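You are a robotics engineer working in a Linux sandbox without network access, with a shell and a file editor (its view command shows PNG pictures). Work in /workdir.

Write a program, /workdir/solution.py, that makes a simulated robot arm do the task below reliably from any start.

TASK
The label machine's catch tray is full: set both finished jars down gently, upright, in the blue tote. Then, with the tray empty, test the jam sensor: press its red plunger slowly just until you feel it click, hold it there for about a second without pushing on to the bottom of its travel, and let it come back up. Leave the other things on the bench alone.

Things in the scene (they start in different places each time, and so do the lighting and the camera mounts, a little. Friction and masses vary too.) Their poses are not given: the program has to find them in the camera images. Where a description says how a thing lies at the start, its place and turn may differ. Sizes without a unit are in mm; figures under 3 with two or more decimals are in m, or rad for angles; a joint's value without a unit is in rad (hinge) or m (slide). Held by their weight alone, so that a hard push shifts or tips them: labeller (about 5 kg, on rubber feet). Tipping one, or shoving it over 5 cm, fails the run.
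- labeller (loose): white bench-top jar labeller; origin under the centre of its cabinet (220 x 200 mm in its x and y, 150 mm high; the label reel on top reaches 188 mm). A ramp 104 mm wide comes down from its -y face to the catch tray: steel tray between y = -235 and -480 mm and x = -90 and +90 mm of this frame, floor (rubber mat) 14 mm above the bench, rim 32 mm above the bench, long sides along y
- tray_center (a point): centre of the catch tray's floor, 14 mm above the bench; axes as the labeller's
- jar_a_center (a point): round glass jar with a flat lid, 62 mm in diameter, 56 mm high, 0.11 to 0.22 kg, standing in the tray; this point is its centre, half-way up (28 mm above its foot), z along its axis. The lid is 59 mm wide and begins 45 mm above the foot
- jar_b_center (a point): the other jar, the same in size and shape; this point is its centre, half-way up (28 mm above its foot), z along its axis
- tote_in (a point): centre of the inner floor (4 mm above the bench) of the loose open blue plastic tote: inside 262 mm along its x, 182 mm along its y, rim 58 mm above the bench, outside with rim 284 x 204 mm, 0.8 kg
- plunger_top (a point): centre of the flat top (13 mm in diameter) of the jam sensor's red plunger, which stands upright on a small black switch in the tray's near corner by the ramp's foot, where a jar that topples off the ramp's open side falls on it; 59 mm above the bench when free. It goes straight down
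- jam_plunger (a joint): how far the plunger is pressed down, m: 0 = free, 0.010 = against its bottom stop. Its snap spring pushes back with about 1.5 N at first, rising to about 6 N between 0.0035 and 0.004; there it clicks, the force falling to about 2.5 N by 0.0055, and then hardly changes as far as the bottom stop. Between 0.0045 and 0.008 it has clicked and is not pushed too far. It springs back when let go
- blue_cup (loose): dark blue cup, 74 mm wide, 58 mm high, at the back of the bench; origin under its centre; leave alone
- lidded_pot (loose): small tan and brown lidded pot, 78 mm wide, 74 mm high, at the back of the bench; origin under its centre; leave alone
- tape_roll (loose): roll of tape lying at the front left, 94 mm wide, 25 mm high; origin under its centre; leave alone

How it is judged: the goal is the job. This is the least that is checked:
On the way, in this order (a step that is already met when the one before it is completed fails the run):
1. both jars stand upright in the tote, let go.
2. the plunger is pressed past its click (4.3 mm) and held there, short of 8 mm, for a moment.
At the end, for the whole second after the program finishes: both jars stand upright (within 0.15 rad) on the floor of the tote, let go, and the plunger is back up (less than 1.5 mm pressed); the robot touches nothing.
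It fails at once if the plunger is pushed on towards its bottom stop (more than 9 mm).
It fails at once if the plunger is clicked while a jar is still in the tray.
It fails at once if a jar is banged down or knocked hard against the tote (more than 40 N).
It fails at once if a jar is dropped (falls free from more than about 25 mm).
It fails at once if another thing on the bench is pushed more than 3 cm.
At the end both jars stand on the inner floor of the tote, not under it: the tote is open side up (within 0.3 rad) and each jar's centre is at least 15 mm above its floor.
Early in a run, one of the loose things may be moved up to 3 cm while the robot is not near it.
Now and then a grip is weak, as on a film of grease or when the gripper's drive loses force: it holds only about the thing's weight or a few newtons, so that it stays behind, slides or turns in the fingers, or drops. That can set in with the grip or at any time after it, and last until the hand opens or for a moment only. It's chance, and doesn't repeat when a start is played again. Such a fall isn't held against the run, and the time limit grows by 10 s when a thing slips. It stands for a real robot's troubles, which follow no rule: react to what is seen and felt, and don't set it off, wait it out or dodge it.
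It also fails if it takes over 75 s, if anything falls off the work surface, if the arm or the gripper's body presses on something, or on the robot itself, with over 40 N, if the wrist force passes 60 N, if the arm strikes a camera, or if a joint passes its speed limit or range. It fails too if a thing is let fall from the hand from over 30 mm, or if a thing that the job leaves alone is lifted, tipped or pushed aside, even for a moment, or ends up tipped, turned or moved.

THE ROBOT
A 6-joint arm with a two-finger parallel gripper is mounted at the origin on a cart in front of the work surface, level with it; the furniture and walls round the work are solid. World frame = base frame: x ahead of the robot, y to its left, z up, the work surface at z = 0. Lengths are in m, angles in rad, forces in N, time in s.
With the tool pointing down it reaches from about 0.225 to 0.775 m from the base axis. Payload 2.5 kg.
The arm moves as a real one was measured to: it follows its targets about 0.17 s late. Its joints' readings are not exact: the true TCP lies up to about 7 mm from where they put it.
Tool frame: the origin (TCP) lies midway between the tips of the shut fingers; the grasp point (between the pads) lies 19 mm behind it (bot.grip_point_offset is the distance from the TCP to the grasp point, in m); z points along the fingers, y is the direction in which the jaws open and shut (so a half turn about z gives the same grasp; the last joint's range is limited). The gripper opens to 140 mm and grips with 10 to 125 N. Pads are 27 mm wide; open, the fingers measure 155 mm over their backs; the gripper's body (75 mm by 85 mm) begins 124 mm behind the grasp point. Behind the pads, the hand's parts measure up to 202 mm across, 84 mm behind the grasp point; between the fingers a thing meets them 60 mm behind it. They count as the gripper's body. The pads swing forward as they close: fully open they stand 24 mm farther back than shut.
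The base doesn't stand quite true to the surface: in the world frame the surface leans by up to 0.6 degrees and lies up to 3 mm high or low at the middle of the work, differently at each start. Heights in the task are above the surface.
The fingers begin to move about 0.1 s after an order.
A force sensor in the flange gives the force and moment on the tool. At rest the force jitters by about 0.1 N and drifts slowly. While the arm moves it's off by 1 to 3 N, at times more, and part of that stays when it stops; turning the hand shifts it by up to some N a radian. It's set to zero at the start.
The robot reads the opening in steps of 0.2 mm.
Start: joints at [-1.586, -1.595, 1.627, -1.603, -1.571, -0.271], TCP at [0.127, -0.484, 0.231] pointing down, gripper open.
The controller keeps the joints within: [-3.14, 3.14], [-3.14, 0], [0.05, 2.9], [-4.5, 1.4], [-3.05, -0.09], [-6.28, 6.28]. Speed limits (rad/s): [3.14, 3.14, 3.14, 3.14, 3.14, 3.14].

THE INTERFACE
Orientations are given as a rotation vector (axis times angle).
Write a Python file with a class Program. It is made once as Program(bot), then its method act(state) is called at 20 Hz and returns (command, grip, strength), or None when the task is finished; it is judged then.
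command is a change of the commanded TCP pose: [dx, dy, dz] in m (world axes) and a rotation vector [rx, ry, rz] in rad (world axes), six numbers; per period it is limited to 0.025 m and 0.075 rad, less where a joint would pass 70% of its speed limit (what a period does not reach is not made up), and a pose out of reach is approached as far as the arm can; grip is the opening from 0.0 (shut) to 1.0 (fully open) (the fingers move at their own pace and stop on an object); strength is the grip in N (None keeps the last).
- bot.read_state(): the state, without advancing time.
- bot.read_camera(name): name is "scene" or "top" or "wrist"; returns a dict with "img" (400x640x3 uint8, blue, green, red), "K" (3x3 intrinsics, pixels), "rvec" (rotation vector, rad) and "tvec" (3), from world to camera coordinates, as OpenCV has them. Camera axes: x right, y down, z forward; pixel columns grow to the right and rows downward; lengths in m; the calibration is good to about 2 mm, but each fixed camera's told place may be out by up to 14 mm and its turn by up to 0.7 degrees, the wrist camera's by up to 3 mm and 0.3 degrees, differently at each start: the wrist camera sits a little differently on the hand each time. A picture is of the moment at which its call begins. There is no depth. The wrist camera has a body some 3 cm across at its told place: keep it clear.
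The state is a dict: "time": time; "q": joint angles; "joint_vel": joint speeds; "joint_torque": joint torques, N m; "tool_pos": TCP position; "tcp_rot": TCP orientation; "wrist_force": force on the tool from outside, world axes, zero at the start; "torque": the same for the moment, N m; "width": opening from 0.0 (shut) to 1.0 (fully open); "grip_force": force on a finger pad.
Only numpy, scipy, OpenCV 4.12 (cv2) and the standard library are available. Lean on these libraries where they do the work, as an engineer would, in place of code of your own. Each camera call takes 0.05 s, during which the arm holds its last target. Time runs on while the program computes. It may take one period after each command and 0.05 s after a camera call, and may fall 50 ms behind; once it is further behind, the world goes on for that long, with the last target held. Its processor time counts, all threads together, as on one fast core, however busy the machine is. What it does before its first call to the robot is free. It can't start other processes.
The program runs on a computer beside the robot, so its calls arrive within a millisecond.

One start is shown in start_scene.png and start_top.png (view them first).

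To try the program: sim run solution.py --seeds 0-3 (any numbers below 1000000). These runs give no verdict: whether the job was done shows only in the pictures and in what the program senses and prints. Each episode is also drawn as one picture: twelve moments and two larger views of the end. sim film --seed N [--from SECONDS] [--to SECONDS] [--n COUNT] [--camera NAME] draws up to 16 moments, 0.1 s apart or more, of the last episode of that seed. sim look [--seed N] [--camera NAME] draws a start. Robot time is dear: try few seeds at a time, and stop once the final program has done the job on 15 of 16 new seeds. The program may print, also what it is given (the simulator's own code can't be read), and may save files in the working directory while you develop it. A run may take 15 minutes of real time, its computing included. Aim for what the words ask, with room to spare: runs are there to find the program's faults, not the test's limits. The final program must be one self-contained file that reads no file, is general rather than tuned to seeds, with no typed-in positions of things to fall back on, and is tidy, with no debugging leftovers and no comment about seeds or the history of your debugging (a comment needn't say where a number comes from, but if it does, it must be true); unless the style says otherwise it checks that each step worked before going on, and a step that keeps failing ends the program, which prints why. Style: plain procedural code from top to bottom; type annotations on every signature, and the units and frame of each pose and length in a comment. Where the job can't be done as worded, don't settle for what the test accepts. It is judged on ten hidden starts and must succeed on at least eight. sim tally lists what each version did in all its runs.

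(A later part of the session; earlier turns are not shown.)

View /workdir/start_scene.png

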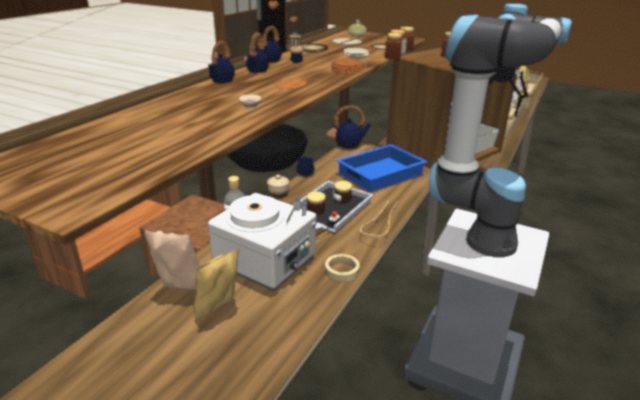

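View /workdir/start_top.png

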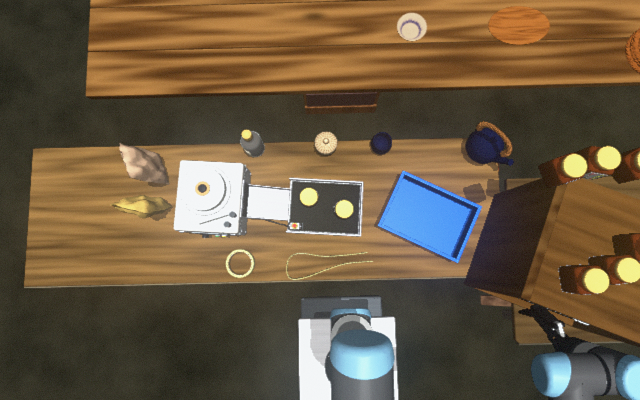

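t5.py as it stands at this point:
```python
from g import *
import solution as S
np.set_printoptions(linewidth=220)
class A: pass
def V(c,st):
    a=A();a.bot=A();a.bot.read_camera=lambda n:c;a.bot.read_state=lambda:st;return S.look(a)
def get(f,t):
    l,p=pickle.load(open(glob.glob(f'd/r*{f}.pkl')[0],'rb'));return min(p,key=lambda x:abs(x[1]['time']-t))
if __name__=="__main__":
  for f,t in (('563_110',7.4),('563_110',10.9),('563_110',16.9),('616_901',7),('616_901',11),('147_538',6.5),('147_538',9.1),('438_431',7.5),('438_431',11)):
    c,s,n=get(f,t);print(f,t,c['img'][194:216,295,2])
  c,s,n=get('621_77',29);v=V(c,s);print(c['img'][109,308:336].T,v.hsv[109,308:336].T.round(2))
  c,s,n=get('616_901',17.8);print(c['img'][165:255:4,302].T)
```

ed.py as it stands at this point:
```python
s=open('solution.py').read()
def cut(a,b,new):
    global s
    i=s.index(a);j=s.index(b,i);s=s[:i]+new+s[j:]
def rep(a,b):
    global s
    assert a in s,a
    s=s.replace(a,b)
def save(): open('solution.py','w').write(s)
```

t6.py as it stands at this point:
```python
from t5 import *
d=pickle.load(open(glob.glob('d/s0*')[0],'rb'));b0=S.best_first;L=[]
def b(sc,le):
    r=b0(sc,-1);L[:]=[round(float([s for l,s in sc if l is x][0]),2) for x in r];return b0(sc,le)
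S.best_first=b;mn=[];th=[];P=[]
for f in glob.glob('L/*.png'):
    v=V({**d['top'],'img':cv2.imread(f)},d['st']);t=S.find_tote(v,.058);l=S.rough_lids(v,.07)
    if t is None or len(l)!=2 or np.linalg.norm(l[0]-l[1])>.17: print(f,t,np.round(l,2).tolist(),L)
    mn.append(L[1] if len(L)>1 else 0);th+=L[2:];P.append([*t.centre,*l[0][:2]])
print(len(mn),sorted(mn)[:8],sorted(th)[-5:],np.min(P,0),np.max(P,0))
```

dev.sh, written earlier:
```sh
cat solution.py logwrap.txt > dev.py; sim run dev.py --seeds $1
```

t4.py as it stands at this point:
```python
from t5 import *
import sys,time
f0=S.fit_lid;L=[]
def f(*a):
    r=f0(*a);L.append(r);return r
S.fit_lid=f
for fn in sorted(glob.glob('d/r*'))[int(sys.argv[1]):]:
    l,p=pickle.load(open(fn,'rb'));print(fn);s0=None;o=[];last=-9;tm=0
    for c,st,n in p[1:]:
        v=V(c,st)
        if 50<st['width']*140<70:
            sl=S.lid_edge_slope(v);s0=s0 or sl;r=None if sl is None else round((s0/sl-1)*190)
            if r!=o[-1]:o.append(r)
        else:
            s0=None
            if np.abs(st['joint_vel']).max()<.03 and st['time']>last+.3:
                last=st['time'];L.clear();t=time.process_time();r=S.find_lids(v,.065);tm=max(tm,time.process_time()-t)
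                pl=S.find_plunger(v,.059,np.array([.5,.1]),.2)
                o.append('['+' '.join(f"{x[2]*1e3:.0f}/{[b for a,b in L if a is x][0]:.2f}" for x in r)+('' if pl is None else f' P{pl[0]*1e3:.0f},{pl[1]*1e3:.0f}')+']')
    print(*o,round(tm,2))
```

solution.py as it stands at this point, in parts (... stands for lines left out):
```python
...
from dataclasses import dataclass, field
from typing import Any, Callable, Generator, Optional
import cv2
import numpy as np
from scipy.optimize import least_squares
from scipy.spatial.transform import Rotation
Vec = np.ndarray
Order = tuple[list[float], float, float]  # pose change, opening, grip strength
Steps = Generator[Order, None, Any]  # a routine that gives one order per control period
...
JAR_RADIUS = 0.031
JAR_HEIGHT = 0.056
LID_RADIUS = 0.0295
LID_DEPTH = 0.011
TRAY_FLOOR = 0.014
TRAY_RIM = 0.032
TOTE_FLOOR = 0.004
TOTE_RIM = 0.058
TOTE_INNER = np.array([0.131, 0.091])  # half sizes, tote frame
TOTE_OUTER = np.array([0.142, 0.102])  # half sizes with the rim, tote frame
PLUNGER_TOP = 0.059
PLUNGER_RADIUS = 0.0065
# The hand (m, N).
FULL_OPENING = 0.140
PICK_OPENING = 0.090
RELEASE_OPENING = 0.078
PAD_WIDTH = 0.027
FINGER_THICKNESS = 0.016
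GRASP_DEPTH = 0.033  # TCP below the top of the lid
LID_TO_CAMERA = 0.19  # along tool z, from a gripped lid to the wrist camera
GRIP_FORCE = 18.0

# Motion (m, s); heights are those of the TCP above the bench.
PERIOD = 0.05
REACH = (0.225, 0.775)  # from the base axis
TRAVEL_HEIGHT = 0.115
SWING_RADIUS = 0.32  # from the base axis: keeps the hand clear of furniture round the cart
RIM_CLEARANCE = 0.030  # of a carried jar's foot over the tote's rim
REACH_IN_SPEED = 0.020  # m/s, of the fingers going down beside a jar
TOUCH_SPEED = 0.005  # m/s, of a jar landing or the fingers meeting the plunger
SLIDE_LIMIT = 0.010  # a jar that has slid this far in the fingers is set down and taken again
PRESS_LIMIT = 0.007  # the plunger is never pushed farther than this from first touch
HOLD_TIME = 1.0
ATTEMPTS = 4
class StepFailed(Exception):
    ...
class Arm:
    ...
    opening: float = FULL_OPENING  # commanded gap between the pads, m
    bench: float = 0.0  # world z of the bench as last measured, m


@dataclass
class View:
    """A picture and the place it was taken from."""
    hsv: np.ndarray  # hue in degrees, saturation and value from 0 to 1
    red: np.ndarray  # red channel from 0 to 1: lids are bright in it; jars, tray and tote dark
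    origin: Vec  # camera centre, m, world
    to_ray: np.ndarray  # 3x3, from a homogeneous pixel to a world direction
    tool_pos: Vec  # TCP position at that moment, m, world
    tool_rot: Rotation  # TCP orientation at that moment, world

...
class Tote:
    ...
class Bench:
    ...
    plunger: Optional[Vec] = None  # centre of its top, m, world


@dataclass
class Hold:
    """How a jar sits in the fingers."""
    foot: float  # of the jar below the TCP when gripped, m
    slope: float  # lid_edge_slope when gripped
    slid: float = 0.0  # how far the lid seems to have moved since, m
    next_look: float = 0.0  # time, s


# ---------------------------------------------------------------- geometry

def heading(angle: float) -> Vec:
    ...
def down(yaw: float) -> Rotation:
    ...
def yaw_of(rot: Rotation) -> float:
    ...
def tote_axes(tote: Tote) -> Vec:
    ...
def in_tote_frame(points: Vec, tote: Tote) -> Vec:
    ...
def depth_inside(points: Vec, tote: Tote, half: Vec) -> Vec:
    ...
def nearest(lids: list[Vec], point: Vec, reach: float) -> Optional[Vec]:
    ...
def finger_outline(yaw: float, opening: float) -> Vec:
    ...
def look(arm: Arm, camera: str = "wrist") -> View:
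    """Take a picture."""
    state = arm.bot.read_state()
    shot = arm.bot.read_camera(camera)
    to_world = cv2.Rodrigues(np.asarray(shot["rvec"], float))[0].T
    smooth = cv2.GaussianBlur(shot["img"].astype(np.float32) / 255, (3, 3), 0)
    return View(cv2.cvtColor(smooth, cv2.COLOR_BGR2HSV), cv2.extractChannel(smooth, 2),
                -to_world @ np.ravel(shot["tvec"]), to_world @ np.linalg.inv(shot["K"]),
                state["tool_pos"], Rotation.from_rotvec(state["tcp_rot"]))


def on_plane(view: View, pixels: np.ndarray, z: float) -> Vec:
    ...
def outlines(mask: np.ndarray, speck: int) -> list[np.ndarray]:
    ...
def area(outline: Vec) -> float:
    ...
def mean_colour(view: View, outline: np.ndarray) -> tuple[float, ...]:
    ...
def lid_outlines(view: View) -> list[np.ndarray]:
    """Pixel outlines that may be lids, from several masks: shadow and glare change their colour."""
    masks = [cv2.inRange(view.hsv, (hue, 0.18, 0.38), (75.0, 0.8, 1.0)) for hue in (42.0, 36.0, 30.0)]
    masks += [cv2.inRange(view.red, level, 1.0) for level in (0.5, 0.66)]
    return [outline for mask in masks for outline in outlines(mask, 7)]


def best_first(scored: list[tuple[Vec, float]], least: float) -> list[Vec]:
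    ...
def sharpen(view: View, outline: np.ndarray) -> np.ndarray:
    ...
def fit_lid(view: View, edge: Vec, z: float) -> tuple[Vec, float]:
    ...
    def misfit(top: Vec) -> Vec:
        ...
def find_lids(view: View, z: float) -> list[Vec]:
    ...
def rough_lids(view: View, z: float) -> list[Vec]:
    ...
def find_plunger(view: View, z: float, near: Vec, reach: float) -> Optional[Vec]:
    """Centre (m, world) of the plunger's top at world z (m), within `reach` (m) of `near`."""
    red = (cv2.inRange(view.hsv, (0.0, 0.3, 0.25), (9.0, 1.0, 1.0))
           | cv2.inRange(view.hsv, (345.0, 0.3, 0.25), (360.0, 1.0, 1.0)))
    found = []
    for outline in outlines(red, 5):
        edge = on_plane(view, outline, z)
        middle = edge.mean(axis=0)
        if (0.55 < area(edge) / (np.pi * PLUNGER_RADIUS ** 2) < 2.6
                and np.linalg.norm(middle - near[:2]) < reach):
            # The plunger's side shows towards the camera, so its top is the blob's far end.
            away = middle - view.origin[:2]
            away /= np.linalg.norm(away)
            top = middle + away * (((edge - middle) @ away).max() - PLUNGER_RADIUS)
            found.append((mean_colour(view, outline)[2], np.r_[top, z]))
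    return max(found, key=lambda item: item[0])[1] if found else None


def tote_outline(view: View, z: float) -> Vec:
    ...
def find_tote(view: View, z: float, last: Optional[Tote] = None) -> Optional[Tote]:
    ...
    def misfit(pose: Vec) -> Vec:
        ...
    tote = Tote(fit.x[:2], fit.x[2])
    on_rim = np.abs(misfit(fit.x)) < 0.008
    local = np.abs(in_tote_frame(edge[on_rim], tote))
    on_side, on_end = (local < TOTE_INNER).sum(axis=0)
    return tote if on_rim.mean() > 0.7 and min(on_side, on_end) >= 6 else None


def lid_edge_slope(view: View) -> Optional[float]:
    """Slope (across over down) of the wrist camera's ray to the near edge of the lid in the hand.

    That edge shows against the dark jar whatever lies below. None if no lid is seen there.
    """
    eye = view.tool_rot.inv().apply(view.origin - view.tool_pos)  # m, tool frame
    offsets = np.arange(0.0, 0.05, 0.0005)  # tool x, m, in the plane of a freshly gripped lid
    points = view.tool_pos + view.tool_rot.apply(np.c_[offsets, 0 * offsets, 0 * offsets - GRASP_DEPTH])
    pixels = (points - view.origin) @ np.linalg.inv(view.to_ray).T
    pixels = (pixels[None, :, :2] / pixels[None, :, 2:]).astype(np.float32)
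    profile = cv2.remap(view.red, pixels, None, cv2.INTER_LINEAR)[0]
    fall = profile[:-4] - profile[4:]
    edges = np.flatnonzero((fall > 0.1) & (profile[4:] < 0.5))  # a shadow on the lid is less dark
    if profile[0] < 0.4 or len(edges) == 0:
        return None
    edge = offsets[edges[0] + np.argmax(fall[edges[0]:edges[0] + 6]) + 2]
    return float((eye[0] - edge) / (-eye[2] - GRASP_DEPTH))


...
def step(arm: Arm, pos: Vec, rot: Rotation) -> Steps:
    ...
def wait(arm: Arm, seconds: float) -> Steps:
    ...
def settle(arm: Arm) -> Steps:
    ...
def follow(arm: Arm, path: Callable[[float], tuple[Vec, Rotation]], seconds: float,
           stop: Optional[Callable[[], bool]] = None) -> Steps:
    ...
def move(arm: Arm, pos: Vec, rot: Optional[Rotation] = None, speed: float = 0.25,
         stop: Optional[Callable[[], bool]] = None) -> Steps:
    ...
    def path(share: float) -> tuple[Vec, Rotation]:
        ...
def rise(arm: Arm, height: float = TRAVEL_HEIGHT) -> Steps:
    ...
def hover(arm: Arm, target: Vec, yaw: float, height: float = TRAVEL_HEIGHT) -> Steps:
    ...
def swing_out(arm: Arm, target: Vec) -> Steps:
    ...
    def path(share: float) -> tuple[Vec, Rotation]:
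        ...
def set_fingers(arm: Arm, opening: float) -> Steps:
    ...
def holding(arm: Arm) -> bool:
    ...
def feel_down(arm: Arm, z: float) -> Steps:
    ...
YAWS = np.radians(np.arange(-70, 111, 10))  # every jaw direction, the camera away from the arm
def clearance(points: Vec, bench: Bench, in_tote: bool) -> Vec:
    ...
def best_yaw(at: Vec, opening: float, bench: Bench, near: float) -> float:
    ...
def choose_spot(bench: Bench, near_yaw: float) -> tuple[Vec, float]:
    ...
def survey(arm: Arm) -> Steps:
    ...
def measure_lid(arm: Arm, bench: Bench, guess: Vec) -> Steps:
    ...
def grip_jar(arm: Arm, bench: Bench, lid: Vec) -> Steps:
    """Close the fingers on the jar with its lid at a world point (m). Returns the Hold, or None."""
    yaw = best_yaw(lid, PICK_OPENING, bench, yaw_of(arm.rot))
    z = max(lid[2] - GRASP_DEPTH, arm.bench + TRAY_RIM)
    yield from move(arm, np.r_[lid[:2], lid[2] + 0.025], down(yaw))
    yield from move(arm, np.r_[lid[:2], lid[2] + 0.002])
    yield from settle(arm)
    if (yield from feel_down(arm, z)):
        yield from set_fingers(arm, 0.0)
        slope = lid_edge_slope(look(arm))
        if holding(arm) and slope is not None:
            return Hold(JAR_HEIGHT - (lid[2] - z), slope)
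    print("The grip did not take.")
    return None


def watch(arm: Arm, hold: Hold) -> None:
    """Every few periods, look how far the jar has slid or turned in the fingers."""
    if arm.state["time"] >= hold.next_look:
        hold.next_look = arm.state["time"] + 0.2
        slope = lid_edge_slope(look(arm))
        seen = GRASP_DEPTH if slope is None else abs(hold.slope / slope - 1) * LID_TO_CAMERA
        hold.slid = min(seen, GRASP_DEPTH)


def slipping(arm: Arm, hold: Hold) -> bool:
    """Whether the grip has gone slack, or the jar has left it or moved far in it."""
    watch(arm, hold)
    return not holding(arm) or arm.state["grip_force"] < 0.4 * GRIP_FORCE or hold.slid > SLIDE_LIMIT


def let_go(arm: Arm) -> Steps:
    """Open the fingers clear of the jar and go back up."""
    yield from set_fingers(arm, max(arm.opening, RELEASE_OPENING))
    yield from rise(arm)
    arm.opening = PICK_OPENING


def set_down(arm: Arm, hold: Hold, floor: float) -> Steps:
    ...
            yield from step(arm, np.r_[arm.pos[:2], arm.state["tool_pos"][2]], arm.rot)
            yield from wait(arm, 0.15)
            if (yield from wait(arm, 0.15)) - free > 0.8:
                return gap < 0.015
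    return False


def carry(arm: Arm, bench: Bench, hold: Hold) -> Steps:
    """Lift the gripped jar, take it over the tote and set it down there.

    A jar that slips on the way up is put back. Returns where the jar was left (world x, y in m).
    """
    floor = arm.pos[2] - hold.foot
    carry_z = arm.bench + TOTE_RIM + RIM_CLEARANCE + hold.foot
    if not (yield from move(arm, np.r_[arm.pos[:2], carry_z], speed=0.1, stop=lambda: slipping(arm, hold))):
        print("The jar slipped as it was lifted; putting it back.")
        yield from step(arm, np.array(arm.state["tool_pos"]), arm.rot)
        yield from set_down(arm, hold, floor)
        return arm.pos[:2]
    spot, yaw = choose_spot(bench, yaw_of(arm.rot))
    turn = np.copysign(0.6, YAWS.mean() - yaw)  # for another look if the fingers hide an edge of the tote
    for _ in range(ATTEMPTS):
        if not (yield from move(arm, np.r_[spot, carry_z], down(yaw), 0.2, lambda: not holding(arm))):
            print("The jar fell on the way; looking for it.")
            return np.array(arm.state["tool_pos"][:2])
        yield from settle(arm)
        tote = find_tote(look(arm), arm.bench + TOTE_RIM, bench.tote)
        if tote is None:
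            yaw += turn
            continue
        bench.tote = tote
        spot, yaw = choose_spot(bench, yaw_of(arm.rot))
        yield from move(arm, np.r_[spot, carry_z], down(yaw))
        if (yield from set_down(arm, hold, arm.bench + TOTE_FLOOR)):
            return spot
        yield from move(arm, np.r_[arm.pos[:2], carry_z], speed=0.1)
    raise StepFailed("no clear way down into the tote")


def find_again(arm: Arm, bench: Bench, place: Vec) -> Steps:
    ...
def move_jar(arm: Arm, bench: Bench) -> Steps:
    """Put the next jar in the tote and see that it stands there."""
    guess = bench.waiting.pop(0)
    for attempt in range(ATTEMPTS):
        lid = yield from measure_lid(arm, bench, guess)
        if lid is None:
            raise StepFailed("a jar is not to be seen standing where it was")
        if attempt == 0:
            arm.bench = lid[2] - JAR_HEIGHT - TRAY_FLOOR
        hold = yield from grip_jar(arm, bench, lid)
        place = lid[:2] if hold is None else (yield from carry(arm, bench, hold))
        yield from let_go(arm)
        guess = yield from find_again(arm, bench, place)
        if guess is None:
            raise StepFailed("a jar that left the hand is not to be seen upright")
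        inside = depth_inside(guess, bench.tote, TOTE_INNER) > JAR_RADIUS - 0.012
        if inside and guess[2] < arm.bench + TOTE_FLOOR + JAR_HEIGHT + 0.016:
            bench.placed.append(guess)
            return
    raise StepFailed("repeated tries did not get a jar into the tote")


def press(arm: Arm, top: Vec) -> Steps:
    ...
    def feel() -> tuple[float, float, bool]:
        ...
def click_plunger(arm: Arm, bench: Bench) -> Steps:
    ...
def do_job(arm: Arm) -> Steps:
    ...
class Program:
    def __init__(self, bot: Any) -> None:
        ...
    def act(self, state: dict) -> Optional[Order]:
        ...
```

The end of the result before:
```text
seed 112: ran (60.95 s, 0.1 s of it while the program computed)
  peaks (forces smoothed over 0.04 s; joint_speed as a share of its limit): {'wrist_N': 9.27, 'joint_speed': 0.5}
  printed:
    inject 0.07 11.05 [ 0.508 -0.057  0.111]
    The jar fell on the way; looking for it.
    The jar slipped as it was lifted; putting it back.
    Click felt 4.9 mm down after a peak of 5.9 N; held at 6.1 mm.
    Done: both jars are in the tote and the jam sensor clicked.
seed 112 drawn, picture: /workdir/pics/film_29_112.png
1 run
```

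```bash
cd /workdir; sim run solution.py --seeds 1000-1007 | grep -v -e printed: -e drawn
cat > ends.py <<'E'
import cv2,glob,numpy as np,sys,os
im=[]
for s in range(int(sys.argv[1]),int(sys.argv[2])+1):
    a=cv2.imread(max(glob.glob(f'pics/film_*_{s}.png'),key=os.path.getmtime))[675:]
    w=cv2.resize(a[:,:600],(400,300));t=cv2.resize(a[110:335,800:1150],(467,300))
    im.append(cv2.putText(np.hstack([w,t]),str(s),(410,25),0,.8,(0,255,0),2))
cv2.imwrite('m.png',np.vstack([np.hstack(im[i:i+2]) for i in range(0,len(im),2)]))
E
python3 ends.py 1000 1007
```

View /workdir/m.png

```text
seed 1000: ran (43.22 s, 0.12 s of it while the program computed)
  peaks (forces smoothed over 0.04 s; joint_speed as a share of its limit): {'wrist_N': 7.62, 'joint_speed': 0.53}
    Click felt 5.1 mm down after a peak of 5.5 N; held at 6.2 mm.
    Done: both jars are in the tote and the jam sensor clicked.
seed 1001: ran (45.59 s, 0.09 s of it while the program computed)
  peaks (forces smoothed over 0.04 s; joint_speed as a share of its limit): {'wrist_N': 6.32, 'joint_speed': 0.48}
    Click felt 4.9 mm down after a peak of 6.0 N; held at 6.1 mm.
    Done: both jars are in the tote and the jam sensor clicked.
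seed 1002: ran (44.21 s, 0.06 s of it while the program computed)
  peaks (forces smoothed over 0.04 s; joint_speed as a share of its limit): {'wrist_N': 6.32, 'joint_speed': 0.46}
    Click felt 4.9 mm down after a peak of 6.0 N; held at 6.1 mm.
    Done: both jars are in the tote and the jam sensor clicked.
seed 1003: ran (49.8 s, 0.1 s of it while the program computed)
  peaks (forces smoothed over 0.04 s; joint_speed as a share of its limit): {'wrist_N': 3.86, 'joint_speed': 0.49}
    The jar slipped as it was lifted; putting it back.
    The grip did not take.
    The grip did not take.
    The jar slipped as it was lifted; putting it back.
    Stopped: repeated tries did not get a jar into the tote.
seed 1004: ran (44.8 s)
  peaks (forces smoothed over 0.04 s; joint_speed as a share of its limit): {'wrist_N': 9.31, 'joint_speed': 0.43}
    Click felt 4.8 mm down after a peak of 5.7 N; held at 5.9 mm.
    Done: both jars are in the tote and the jam sensor clicked.
seed 1005: ran (45.44 s, 0.14 s of it while the program computed)
  peaks (forces smoothed over 0.04 s; joint_speed as a share of its limit): {'wrist_N': 6.23, 'joint_speed': 0.39}
    Click felt 5.1 mm down after a peak of 5.7 N; held at 6.3 mm.
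    Done: both jars are in the tote and the jam sensor clicked.
seed 1006: ran (44.28 s, 0.17 s of it while the program computed)
  peaks (forces smoothed over 0.04 s; joint_speed as a share of its limit): {'wrist_N': 7.2, 'joint_speed': 0.41}
    Click felt 5.0 mm down after a peak of 5.3 N; held at 6.2 mm.
    Done: both jars are in the tote and the jam sensor clicked.
seed 1007: ran (44.22 s, 0.07 s of it while the program computed)
  peaks (forces smoothed over 0.04 s; joint_speed as a share of its limit): {'wrist_N': 6.2, 'joint_speed': 0.42}
    Click felt 5.1 mm down after a peak of 5.7 N; held at 6.3 mm.
    Done: both jars are in the tote and the jam sensor clicked.
8 run
```

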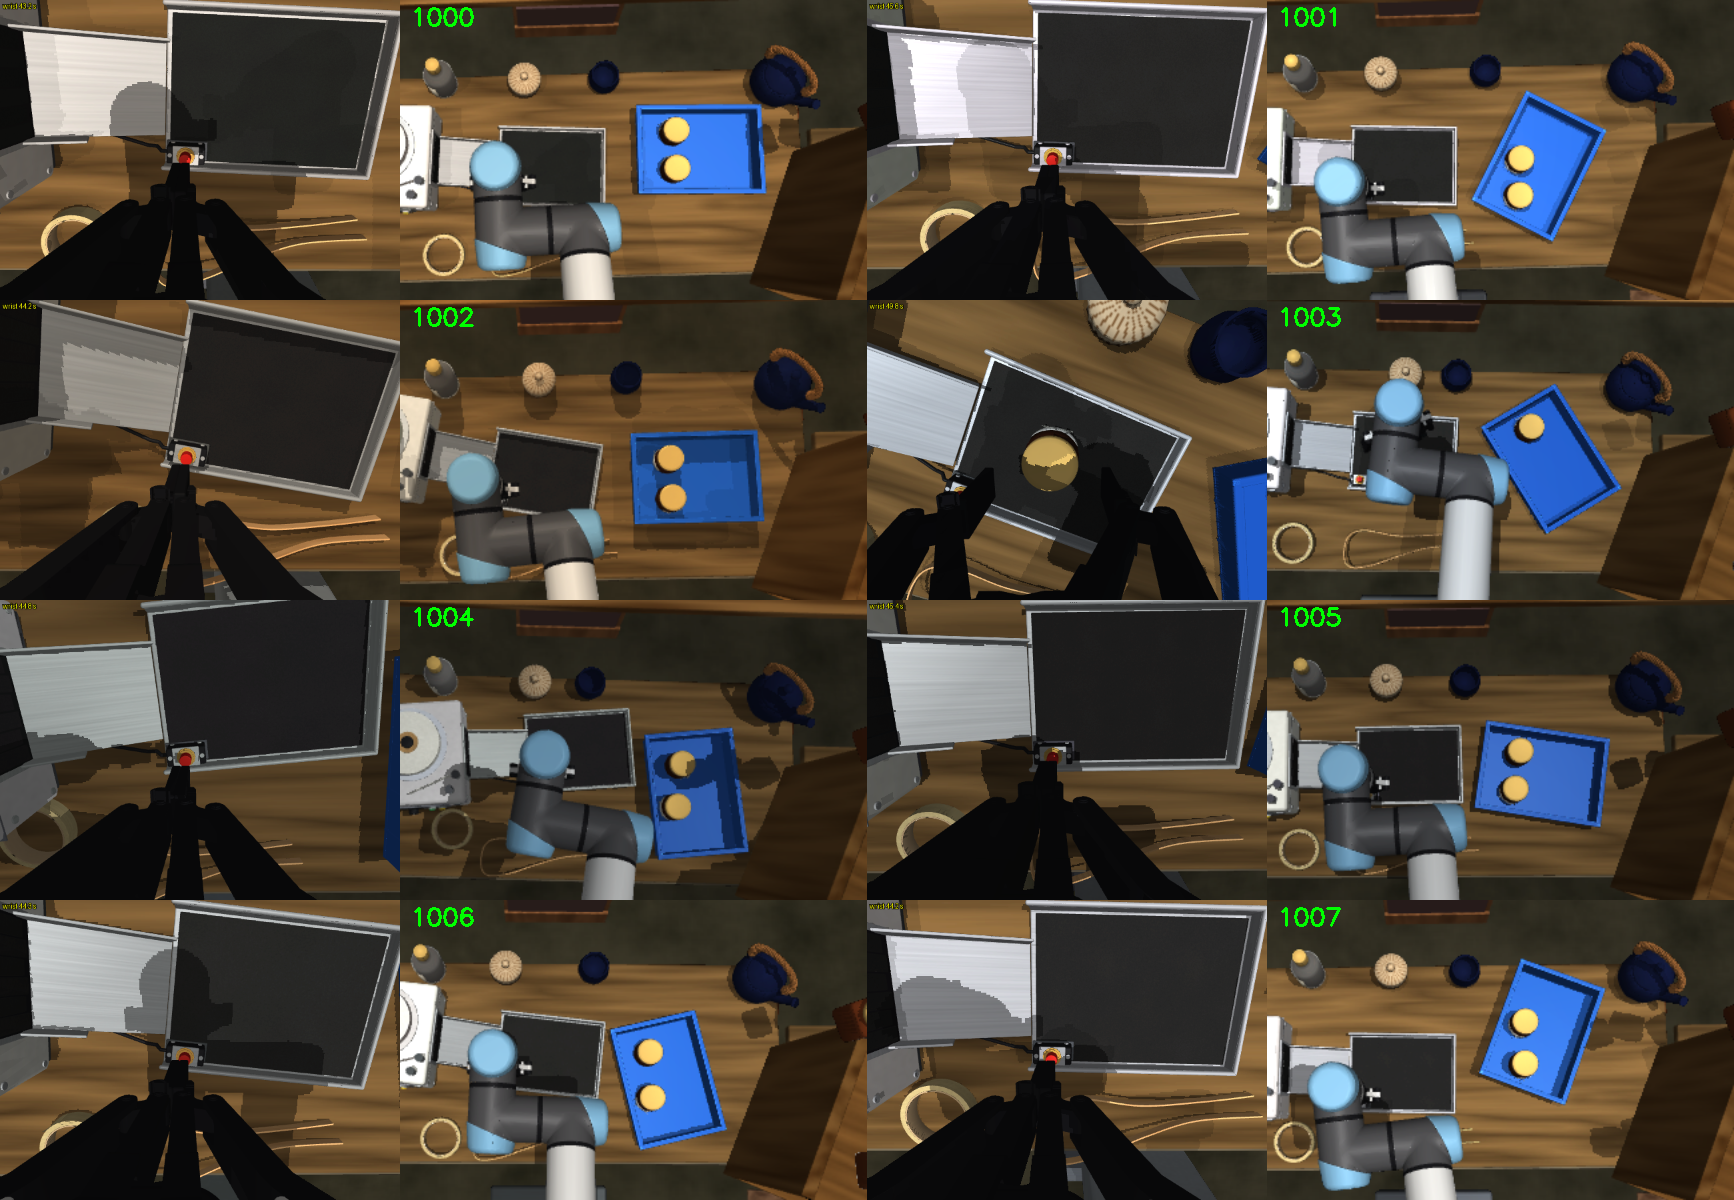

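```bash
cd /workdir; sed -i 's/s.pics.append((c,st,n)); return c/len(s.pics)<110 and s.pics.append((c,st,n)); return c/' logwrap.txt; sh dev.sh 1003; python3 - <<'E'
from t5 import *
l,p=pickle.load(open(sorted(glob.glob('d/r*'))[-1],'rb'))
H=[x for x in p if 50<x[1]['width']*140<70];im=[]
for c,s,n in H[::max(1,len(H)//6)][:6]+[p[2],p[4],p[-1]]:
    im.append(c['img']);print(s['time'],S.lid_edge_slope(V(c,s)),c['img'][192:256:4,295].T)
cv2.imwrite('m.png',np.vstack([np.hstack(im[i:i+3]) for i in (0,3,6)]))
E
```

View /workdir/m.png

```text
seed 1003: ran (51.14 s, 0.09 s of it while the program computed)
  peaks (forces smoothed over 0.04 s; joint_speed as a share of its limit): {'wrist_N': 4.49, 'joint_speed': 0.49}
  printed:
    /workdir/d/r1799226705_801.pkl
    The grip did not take.
    The jar slipped as it was lifted; putting it back.
    The jar slipped as it was lifted; putting it back.
    The grip did not take.
    Stopped: repeated tries did not get a jar into the tote.
seed 1003 drawn, picture: /workdir/pics/film_38_1003.png
1 run
9.2417 0.26157103069408877 [[151  33  35  40  81 106 104  82  72  75  73  73  72  73  71  73]
 [153  41  41  57 126 169 165 129 115 118 116 117 117 118 118 119]
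 [153  52  52  70 149 197 197 154 136 140 140 139 139 141 141 144]]
13.2417 0.2667287411422415 [[150  63  64  65 110 164 163 165 163 163 161 162 162 160  85  76]
 [145  45  50  58 163 240 241 243 242 242 242 243 243 242 132 113]
 [143  62  71  73 193 253 253 253 253 253 253 253 253 253 156 133]]
14.8417 0.26415678205364307 [[236  66  63  65 108 159 165 160 163 161 162 162 162 161 153  75]
 [236  51  52  64 162 238 241 240 242 241 242 242 242 242 234 111]
 [234  66  74  87 192 252 253 253 253 253 253 253 253 253 251 133]]
16.4417 0.2667590280341964 [[244  64  63  64 109 160 162 164 163 163 161 164 164 163  91  74]
 [244  48  53  63 162 239 241 241 242 242 241 242 242 242 144 111]
 [242  64  73  89 192 252 253 253 253 253 253 253 253 253 175 133]]
37.9417 0.27458806313531664 [[215  19  22  22  67 119 123 125 126 125 126 125 125 125  63  53]
 [216  30  29  37 112 197 203 207 207 209 209 208 207 206 102  86]
 [214  44  50  57 128 227 232 235 235 235 235 234 234 235 122 104]]
39.9917 None [[211  21  25  27  67 117 124 122 123 125 121 125 125 123  66  50]
 [214  33  35  38 110 194 204 205 205 205 204 206 206 205 106  83]
 [211  43  53  59 132 226 231 234 233 233 232 233 234 235 127  99]]
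3.6417 0.3111372705105493 [[ 28  29  24  27  21  66  91  83 233  61  57  61  61  67  60  61]
 [ 30  34  28  25  24  65  88  82 229  92  87  92  93 100  96  91]
 [ 36  37  30  29  26  62  88  81 225 115 112 119 121 127 121 116]]
5.2917 None [[ 13  47  57  99 122 124 130 132 129 124 119  97  49  48  48  44]
 [ 27  72  98 165 199 209 215 218 215 206 198 158  54  52  54  51]
 [ 45  87 116 196 230 237 240 242 240 236 228 188  61  59  59  56]]
49.7917 None [[129 125 126 126 125 126 128 129  54  56  57  53  53  52  52  51]
 [210 209 210 208 207 211 214 213  85  85  96  86  86  82  83  85]
 [237 236 237 236 236 237 238 239 104 102 114 104 103  99 100 101]]
```

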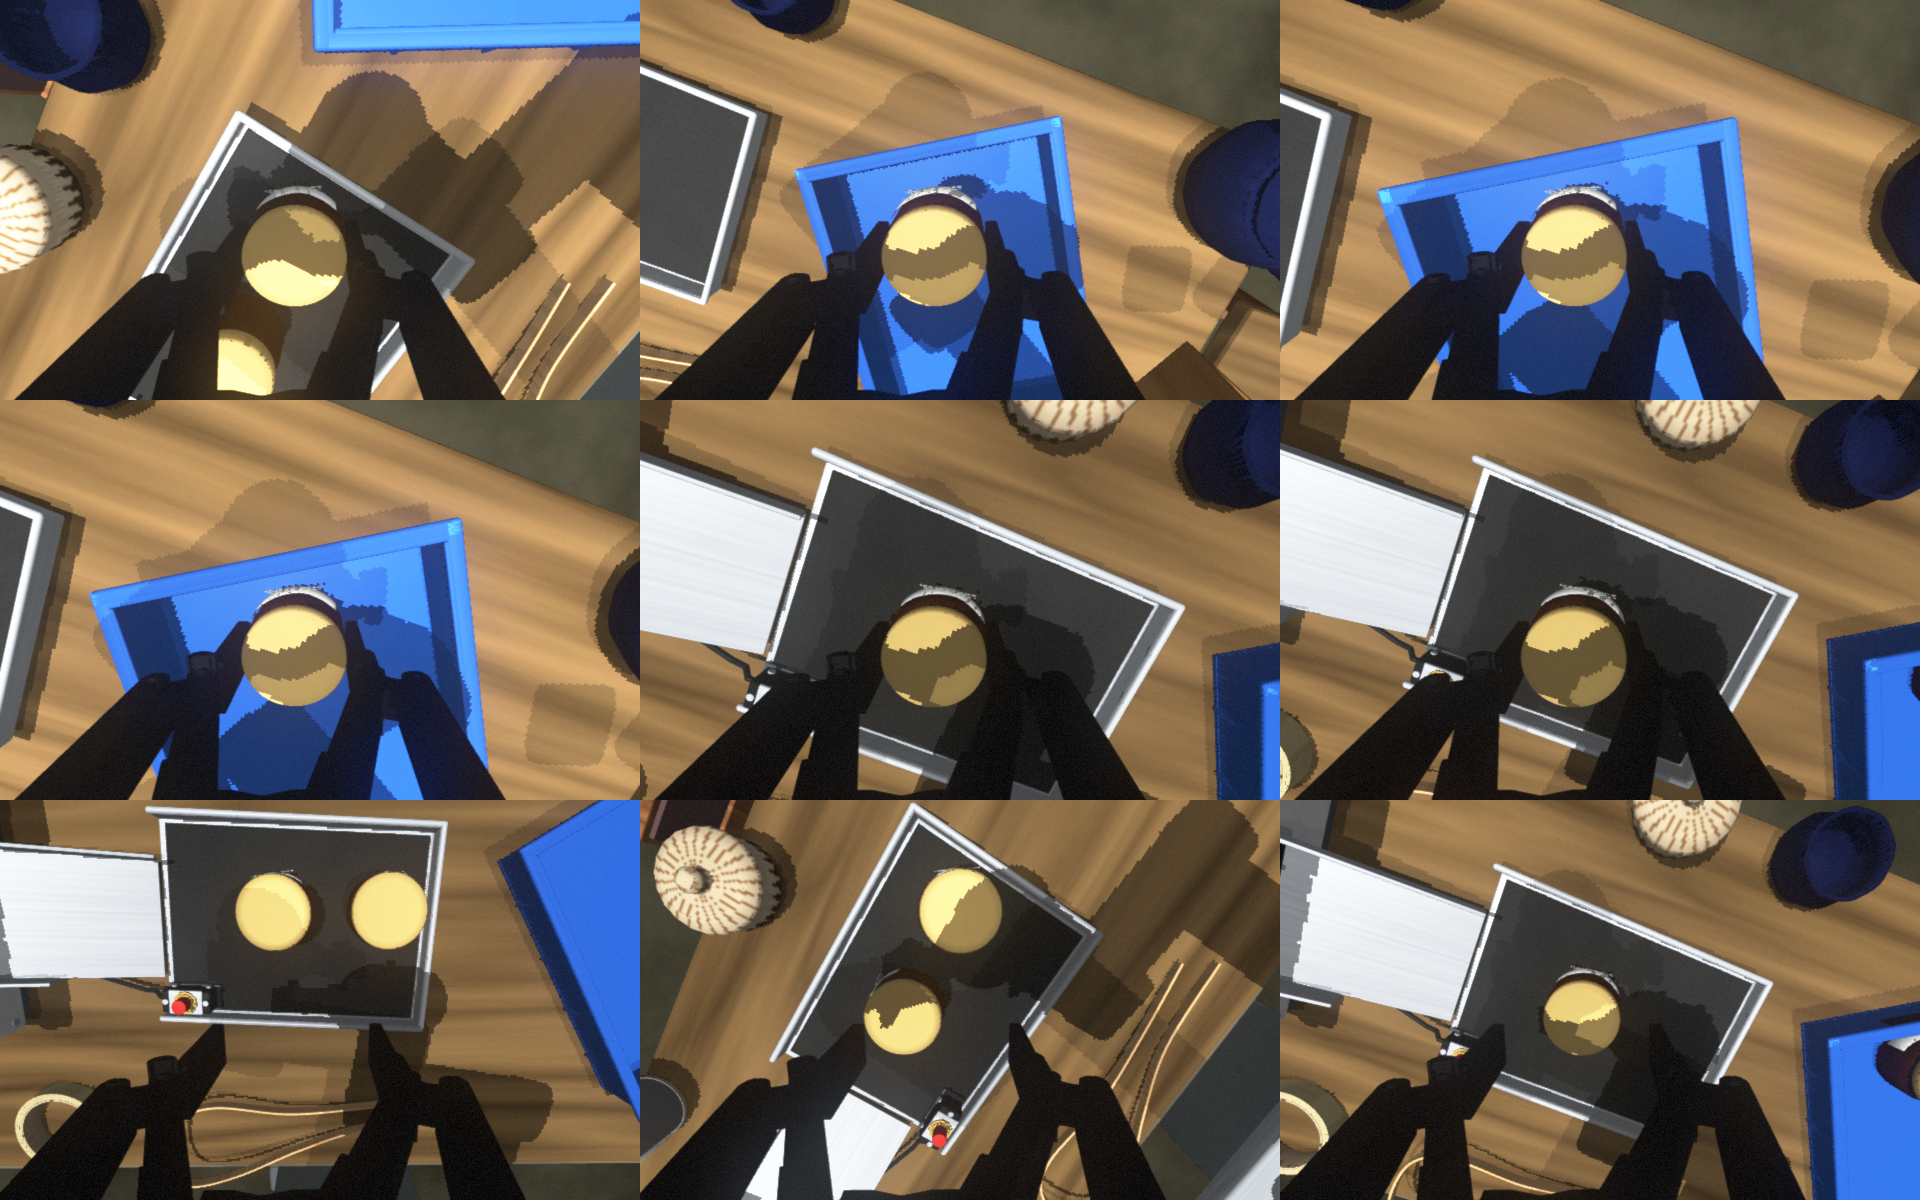

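```bash
cd /workdir; python3 - <<'E'
from ed import *
cut('def lid_edge_slope','# ------','''def lid_drop(view: View) -> Optional[float]:
    """How far (m, tool z) the lid in the hand seems to be below where a fresh grip holds it.

    Judged from its edge nearest the wrist camera, which shows against the dark jar whatever
    lies below. A tilt reads as a drop or a rise. None if that edge is not seen.
    """
    eye = view.tool_rot.inv().apply(view.origin - view.tool_pos)  # m, tool frame
    offsets = np.arange(0.012, 0.05, 0.0005)  # m, tool x, in the plane of a freshly gripped lid
    points = view.tool_pos + view.tool_rot.apply(np.c_[offsets, 0 * offsets, 0 * offsets - GRASP_DEPTH])
    pixels = (points - view.origin) @ np.linalg.inv(view.to_ray).T
    pixels = (pixels[None, :, :2] / pixels[None, :, 2:]).astype(np.float32)
    blue, green, red = cv2.remap(view.bgr, pixels, None, cv2.INTER_LINEAR)[0].T
    glass = (red < 0.5) & (green - blue < 0.27 * red)  # a lid in shadow is as dark, but yellow
    fall = red[:-4] - red[4:]
    edges = np.flatnonzero((fall > 0.07) & glass[4:])
    if red[0] < 0.25 or len(edges) == 0:
        return None
    edge = offsets[edges[0] + np.argmax(fall[edges[0]:edges[0] + 4]) + 2]
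    return float((-eye[2] - GRASP_DEPTH) * (edge - LID_RADIUS) / (eye[0] - edge))


''')
rep('''    hsv: np.ndarray''','''    bgr: np.ndarray  # blue, green, red from 0 to 1
    hsv: np.ndarray''')
rep('return View(cv2.cvt','return View(smooth, cv2.cvt')
rep('LID_TO_CAMERA = 0.19  # along tool z, from a gripped lid to the wrist camera\n','')
rep('''    slope: float  # lid_edge_slope when gripped''','''    first_drop: float  # lid_drop when gripped, m''')
rep('''        slope = lid_edge_slope(look(arm))
        if holding(arm) and slope is not None:
            return Hold(JAR_HEIGHT - (lid[2] - z), slope)''','''        if holding(arm):
            depth = lid[2] - z
            drop = lid_drop(look(arm))
            return Hold(JAR_HEIGHT - depth, GRASP_DEPTH - depth if drop is None else drop)''')
cut('        slope = lid_edge_slope','def let_go','''        drop = lid_drop(look(arm))
        hold.slid = GRASP_DEPTH if drop is None else min(abs(drop - hold.first_drop), GRASP_DEPTH)


def slipping(arm: Arm, hold: Hold, limit: float) -> bool:
    """Whether the grip has gone slack, or the jar has left it or moved over `limit` (m) in it."""
    watch(arm, hold)
    return not holding(arm) or arm.state["grip_force"] < 0.4 * GRIP_FORCE or hold.slid > limit


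''')
rep('def carry(arm: Arm, bench: Bench, hold: Hold)','def carry(arm: Arm, bench: Bench, hold: Hold, slide_limit: float)')
rep('''    A jar that slips on the way up is put back. Returns where the jar was left (world x, y in m).''','''    A jar that slips over `slide_limit` (m) on the way up is put back.
    Returns where the jar was left (world x, y in m).''')
rep('speed=0.1, stop=lambda: slipping(arm, hold))):','None, 0.1, lambda: slipping(arm, hold, slide_limit))):')
rep('''        place = lid[:2] if hold is None else (yield from carry(arm, bench, hold))''','''        # If it keeps seeming to slide, the light may be at fault: then go by the pads alone.
        slide_limit = SLIDE_LIMIT if attempt < 2 else np.inf
        place = lid[:2] if hold is None else (yield from carry(arm, bench, hold, slide_limit))''')
rep('''(hue, 0.18, 0.38), (75.0, 0.8, 1.0)) for hue in (42.0, 36.0, 30.0)]''','''(hue, 0.18, value), (75.0, 0.8, 1.0))
             for hue, value in ((42.0, 0.38), (36.0, 0.38), (30.0, 0.38), (33.0, 0.25))]''')
rep('for level in (0.5, 0.66)','for level in (0.33, 0.5, 0.66)')
rep('(0.0, 0.3, 0.25)','(0.0, 0.3, 0.18)');rep('(345.0, 0.3, 0.25)','(345.0, 0.3, 0.18)')
save()
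E
cat > t4.py <<'E'
from t5 import *
import sys,time
gain=float(sys.argv[1])
for fn in sorted(glob.glob('d/r*')):
    l,p=pickle.load(open(fn,'rb'));s0=None;o=[];last=-9;tm=0;R=[]
    for c,st,n in p[1:]:
        v=V({**c,'img':(c['img']*gain).astype(np.uint8)},st)
        if 50<st['width']*140<66:
            R.append(S.lid_drop(v))
        else:
            if R:
                G=np.array([r for r in R if r is not None])*1e3;o.append(f'{G[0]:.0f}:{G.min()-G[0]:.0f}..{G.max()-G[0]:.0f}'+'N'*(len(R)-len(G)));R=[]
            if np.abs(st['joint_vel']).max()<.03 and st['time']>last+.3:
                last=st['time'];t=time.process_time();r=S.find_lids(v,.065);tm=max(tm,time.process_time()-t)
                pl=S.find_plunger(v,.059,np.array([.5,.05]),.24)
                o.append('['+' '.join(f"{x[2]*1e3:.0f}" for x in r)+('' if pl is None else f' P{pl[0]*1e3:.0f},{pl[1]*1e3:.0f}')+']')
    print(fn[-11:-4],*o,round(tm,2))
E
python3 t4.py 1 & python3 t4.py .7 > dim.txt & python3 t6.py | grep -v 'Tote(' > top.txt; wait; echo DIM; cat dim.txt top.txt
```

```text
147_538 [74 73 P482,31] [75 P483,33] 4:0..2 [63] [75 P482,29] 6:-0..0 [64] [ P484,30] [] 0.06
307_623 [74 73 P450,128] [75] 10:0..4 [64] [69 P450,127] 0:-0..2 [66 64] [ P451,126] 0.08
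348_175 [72 75 P487,129] [73 69 P486,131] 0:-0..0 [63] [75 60 P484,127] 6:-0..0 [63 67] [ P488,127] 0.08
396_883 [68 70 P503,112] [71 66 P502,113] 4:-0..0 [58] [70 P503,111] 4:0..2 [58] [ P503,112] 0.08
438_431 [76 72 P453,188] [75 69 P451,190] 4:-0..0 [62] [75 P454,188] 4:-0..2 [61 59] [ P454,186] 0.08
563_101 [67 67 P490,142] [68 64 P490,142] 2:-0..2 [54] [68 P488,143] 8:-2..0 [53 56] [ P490,142] 0.08
563_110 [66 64 P453,162] [69 65 P451,164] 4:-2..0 [53] [67 P452,162] 4:-4..0NNN [55 52] [ P453,161] 0.08
563_173 [67 67 P458,156] [70 59 P457,157] 4:-2..0 [59] [70 P458,156] 4:-2..2 [59 57] [ P458,156] 0.09
563_372 [67 66 P460,168] [71 P460,167] 4:-4..0 [58] [71 P460,166] 4:-4..0 [58 57] [ P460,166] 0.08
616_901 [70 71 P455,148] [71 68 P454,150] 4:-2..0 [60] [59] [59] 0.09
4621_77 [73 72 P496,130] [75 64 P493,133] 2:-2..0 [62] [75 P494,133] 4:-0..2 [62 63] [ P496,129] [ P496,129] [ P497,129] [ P497,130] 0.07
759_474 [73 72 P496,130] [75 64 P493,133] 2:-2..4 [62] [75 P494,133] 4:-0..2 [62 64] [ P496,129] 0.08
759_547 [70 71 P455,148] [71 68 P454,150] 4:-2..6 [60] [73 P454,146] 10:-0..4 [60 58] [ P455,148] 0.06
760_267 [66 70 P485,147] [71 59 P484,149] 2:-2..0 [57] [71 P484,148] 4:-0..0 [57 60] [ P485,147] 0.07
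760_390 [72 70 P473,159] [72 70 P472,161] 4:-0..0 [58] [74 P473,159] 4:-0..0 [60 58] [ P473,159] 0.07
813_670 [67 69 P488,171] [73 P487,173] 2:-0..2 [58] [73 P488,171] 6:-4..2 [58 52] [ P488,170] 0.05
816_501 [69 75 P475,110] [76 P474,112] 4:-0..0 [65] [74 P475,113] 4:0..2 [64 68] [ P475,110] 0.1
817_822 [74 75 P481,154] [74 P479,154] 6:-0..0 [61] [75 58 P480,153] 6:-0..0 [62 60] [ P481,154] 0.09
829_567 [57 53 325] [55 58 327] 0.17
985_266 [76 73 P454,148] [77 P454,149] 6:-6..2 [72 73 P453,147] [77 P454,148] 6:-0..2 [64] [77] 10:-0..0 [74 P454,145] [77] 12:-2..0 [67 64] [ P456,146] 0.08
705_801 [68 68 P483,161] [71 69 P483,163] 4:-6..0 [57] [71 P482,160] 0:0..0 [66] [70 P483,160] 0:0..0 [67] [71 P483,160] 0:-0..4 [67] [70 P483,160] 0:0..0 [66] 0.08
DIM
147_538 [74 73 P482,31] [75 P483,33] 4:0..2 [63] [75 P482,29] 6:-0..0 [64] [ P484,30] [] 0.06
307_623 [74 73 P450,128] [75] 10:0..4 [64] [69 P450,127] 0:-2..2 [66 64] [ P451,126] 0.09
348_175 [72 74 P487,129] [73 64 P486,131] 0:-0..0 [63] [75 60 P484,127] 6:-0..0 [63 67] [ P488,127] 0.07
396_883 [68 68 P503,112] [70 66 P502,113] 4:-0..0 [58] [70 P502,111] 4:0..2 [58] [ P503,112] 0.06
438_431 [72 76 P453,188] [75 67 P451,189] 4:-0..0 [62] [75 P454,188] 4:-0..2 [61 59] [ P454,186] 0.1
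563_101 [67 67 P490,142] [68 64 P490,142] 2:-0..2 [54] [68 P488,143] 8:-2..0 [53 56] [ P490,142] 0.07
563_110 [67 64 P452,162] [69 65 P451,164] 4:-9..0 [53] [68 P452,162] 6:-9..0NNN [55 52] [ P453,161] 0.08
563_173 [64 59 P458,156] [70 53 P457,156] 4:-2..0 [59] [70 P458,156] 4:-2..4 [59 57] [ P458,156] 0.08
563_372 [68 66 P460,168] [70 P460,167] 4:-6..0 [58] [71 P460,166] 4:-6..0 [58 56] [ P460,166] 0.07
616_901 [70 71 P455,148] [71 68 P454,150] 4:-2..0 [60] [59] [59] 0.07
4621_77 [73 71 P496,130] [75 65 P493,133] 2:-2..0 [62] [75 P494,133] 4:-0..2 [62 64] [ P496,129] [ P496,129] [ P497,129] [ P497,130] 0.09
759_474 [73 71 P496,130] [75 65 P493,133] 2:-2..4 [62] [75 P494,133] 4:-0..2 [62 64] [ P496,129] 0.09
759_547 [70 71 P455,148] [71 68 P454,150] 4:-2..6 [60] [73 P454,146] 10:-0..2 [60 58] [ P455,148] 0.07
760_267 [66 69 P485,147] [71 59 P484,149] 2:-2..0 [57] [71 P484,148] 4:-0..0 [57 60] [ P485,147] 0.07
760_390 [72 70 P473,159] [72 70 P472,161] 4:-2..0 [58] [74 P473,159] 4:-4..0 [60 58] [ P473,159] 0.06
813_670 [67 69 P488,171] [73 56 P487,173] 2:-6..0 [58] [73 P488,171] 6:-4..2 [56 51] [ P488,170] 0.09
816_501 [54 75 P475,110] [76 P474,112] 4:-0..0 [65] [74 P475,113] 4:0..4 [59 68] [ P475,110] 0.07
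817_822 [74 73 P481,154] [74 P479,154] 6:-0..0 [61] [75 58 P480,153] 6:-0..0 [63 60] [ P481,154] 0.08
829_567 [63 51 329] [68 61 329] 0.2
985_266 [76 73 P454,148] [77 P454,148] 6:-6..2 [73 73 P453,147] [77 P454,148] 6:-2..2 [63] [76] 10:-0..0 [74 P454,145] [76] 12:-10..0 [67 64] [ P456,146] 0.07
705_801 [68 67 P483,161] [71 69 P483,163] 4:-6..0 [56] [71 P482,160] 0:0..0 [66] [70 P483,160] 0:0..0 [67] [71 P483,160] 2:-2..2 [67] [70 P483,160] 0:0..0 [66] 0.1
180 [0.23, 0.23, 0.25, 0.28, 0.29, 0.29, 0.3, 0.3] [0.16, 0.16, 0.17, 0.17, 0.18] [ 0.43367406 -0.33469101  0.46357471 -0.11853328] [ 0.6037259  -0.17990672  0.63376087  0.16635697]
```

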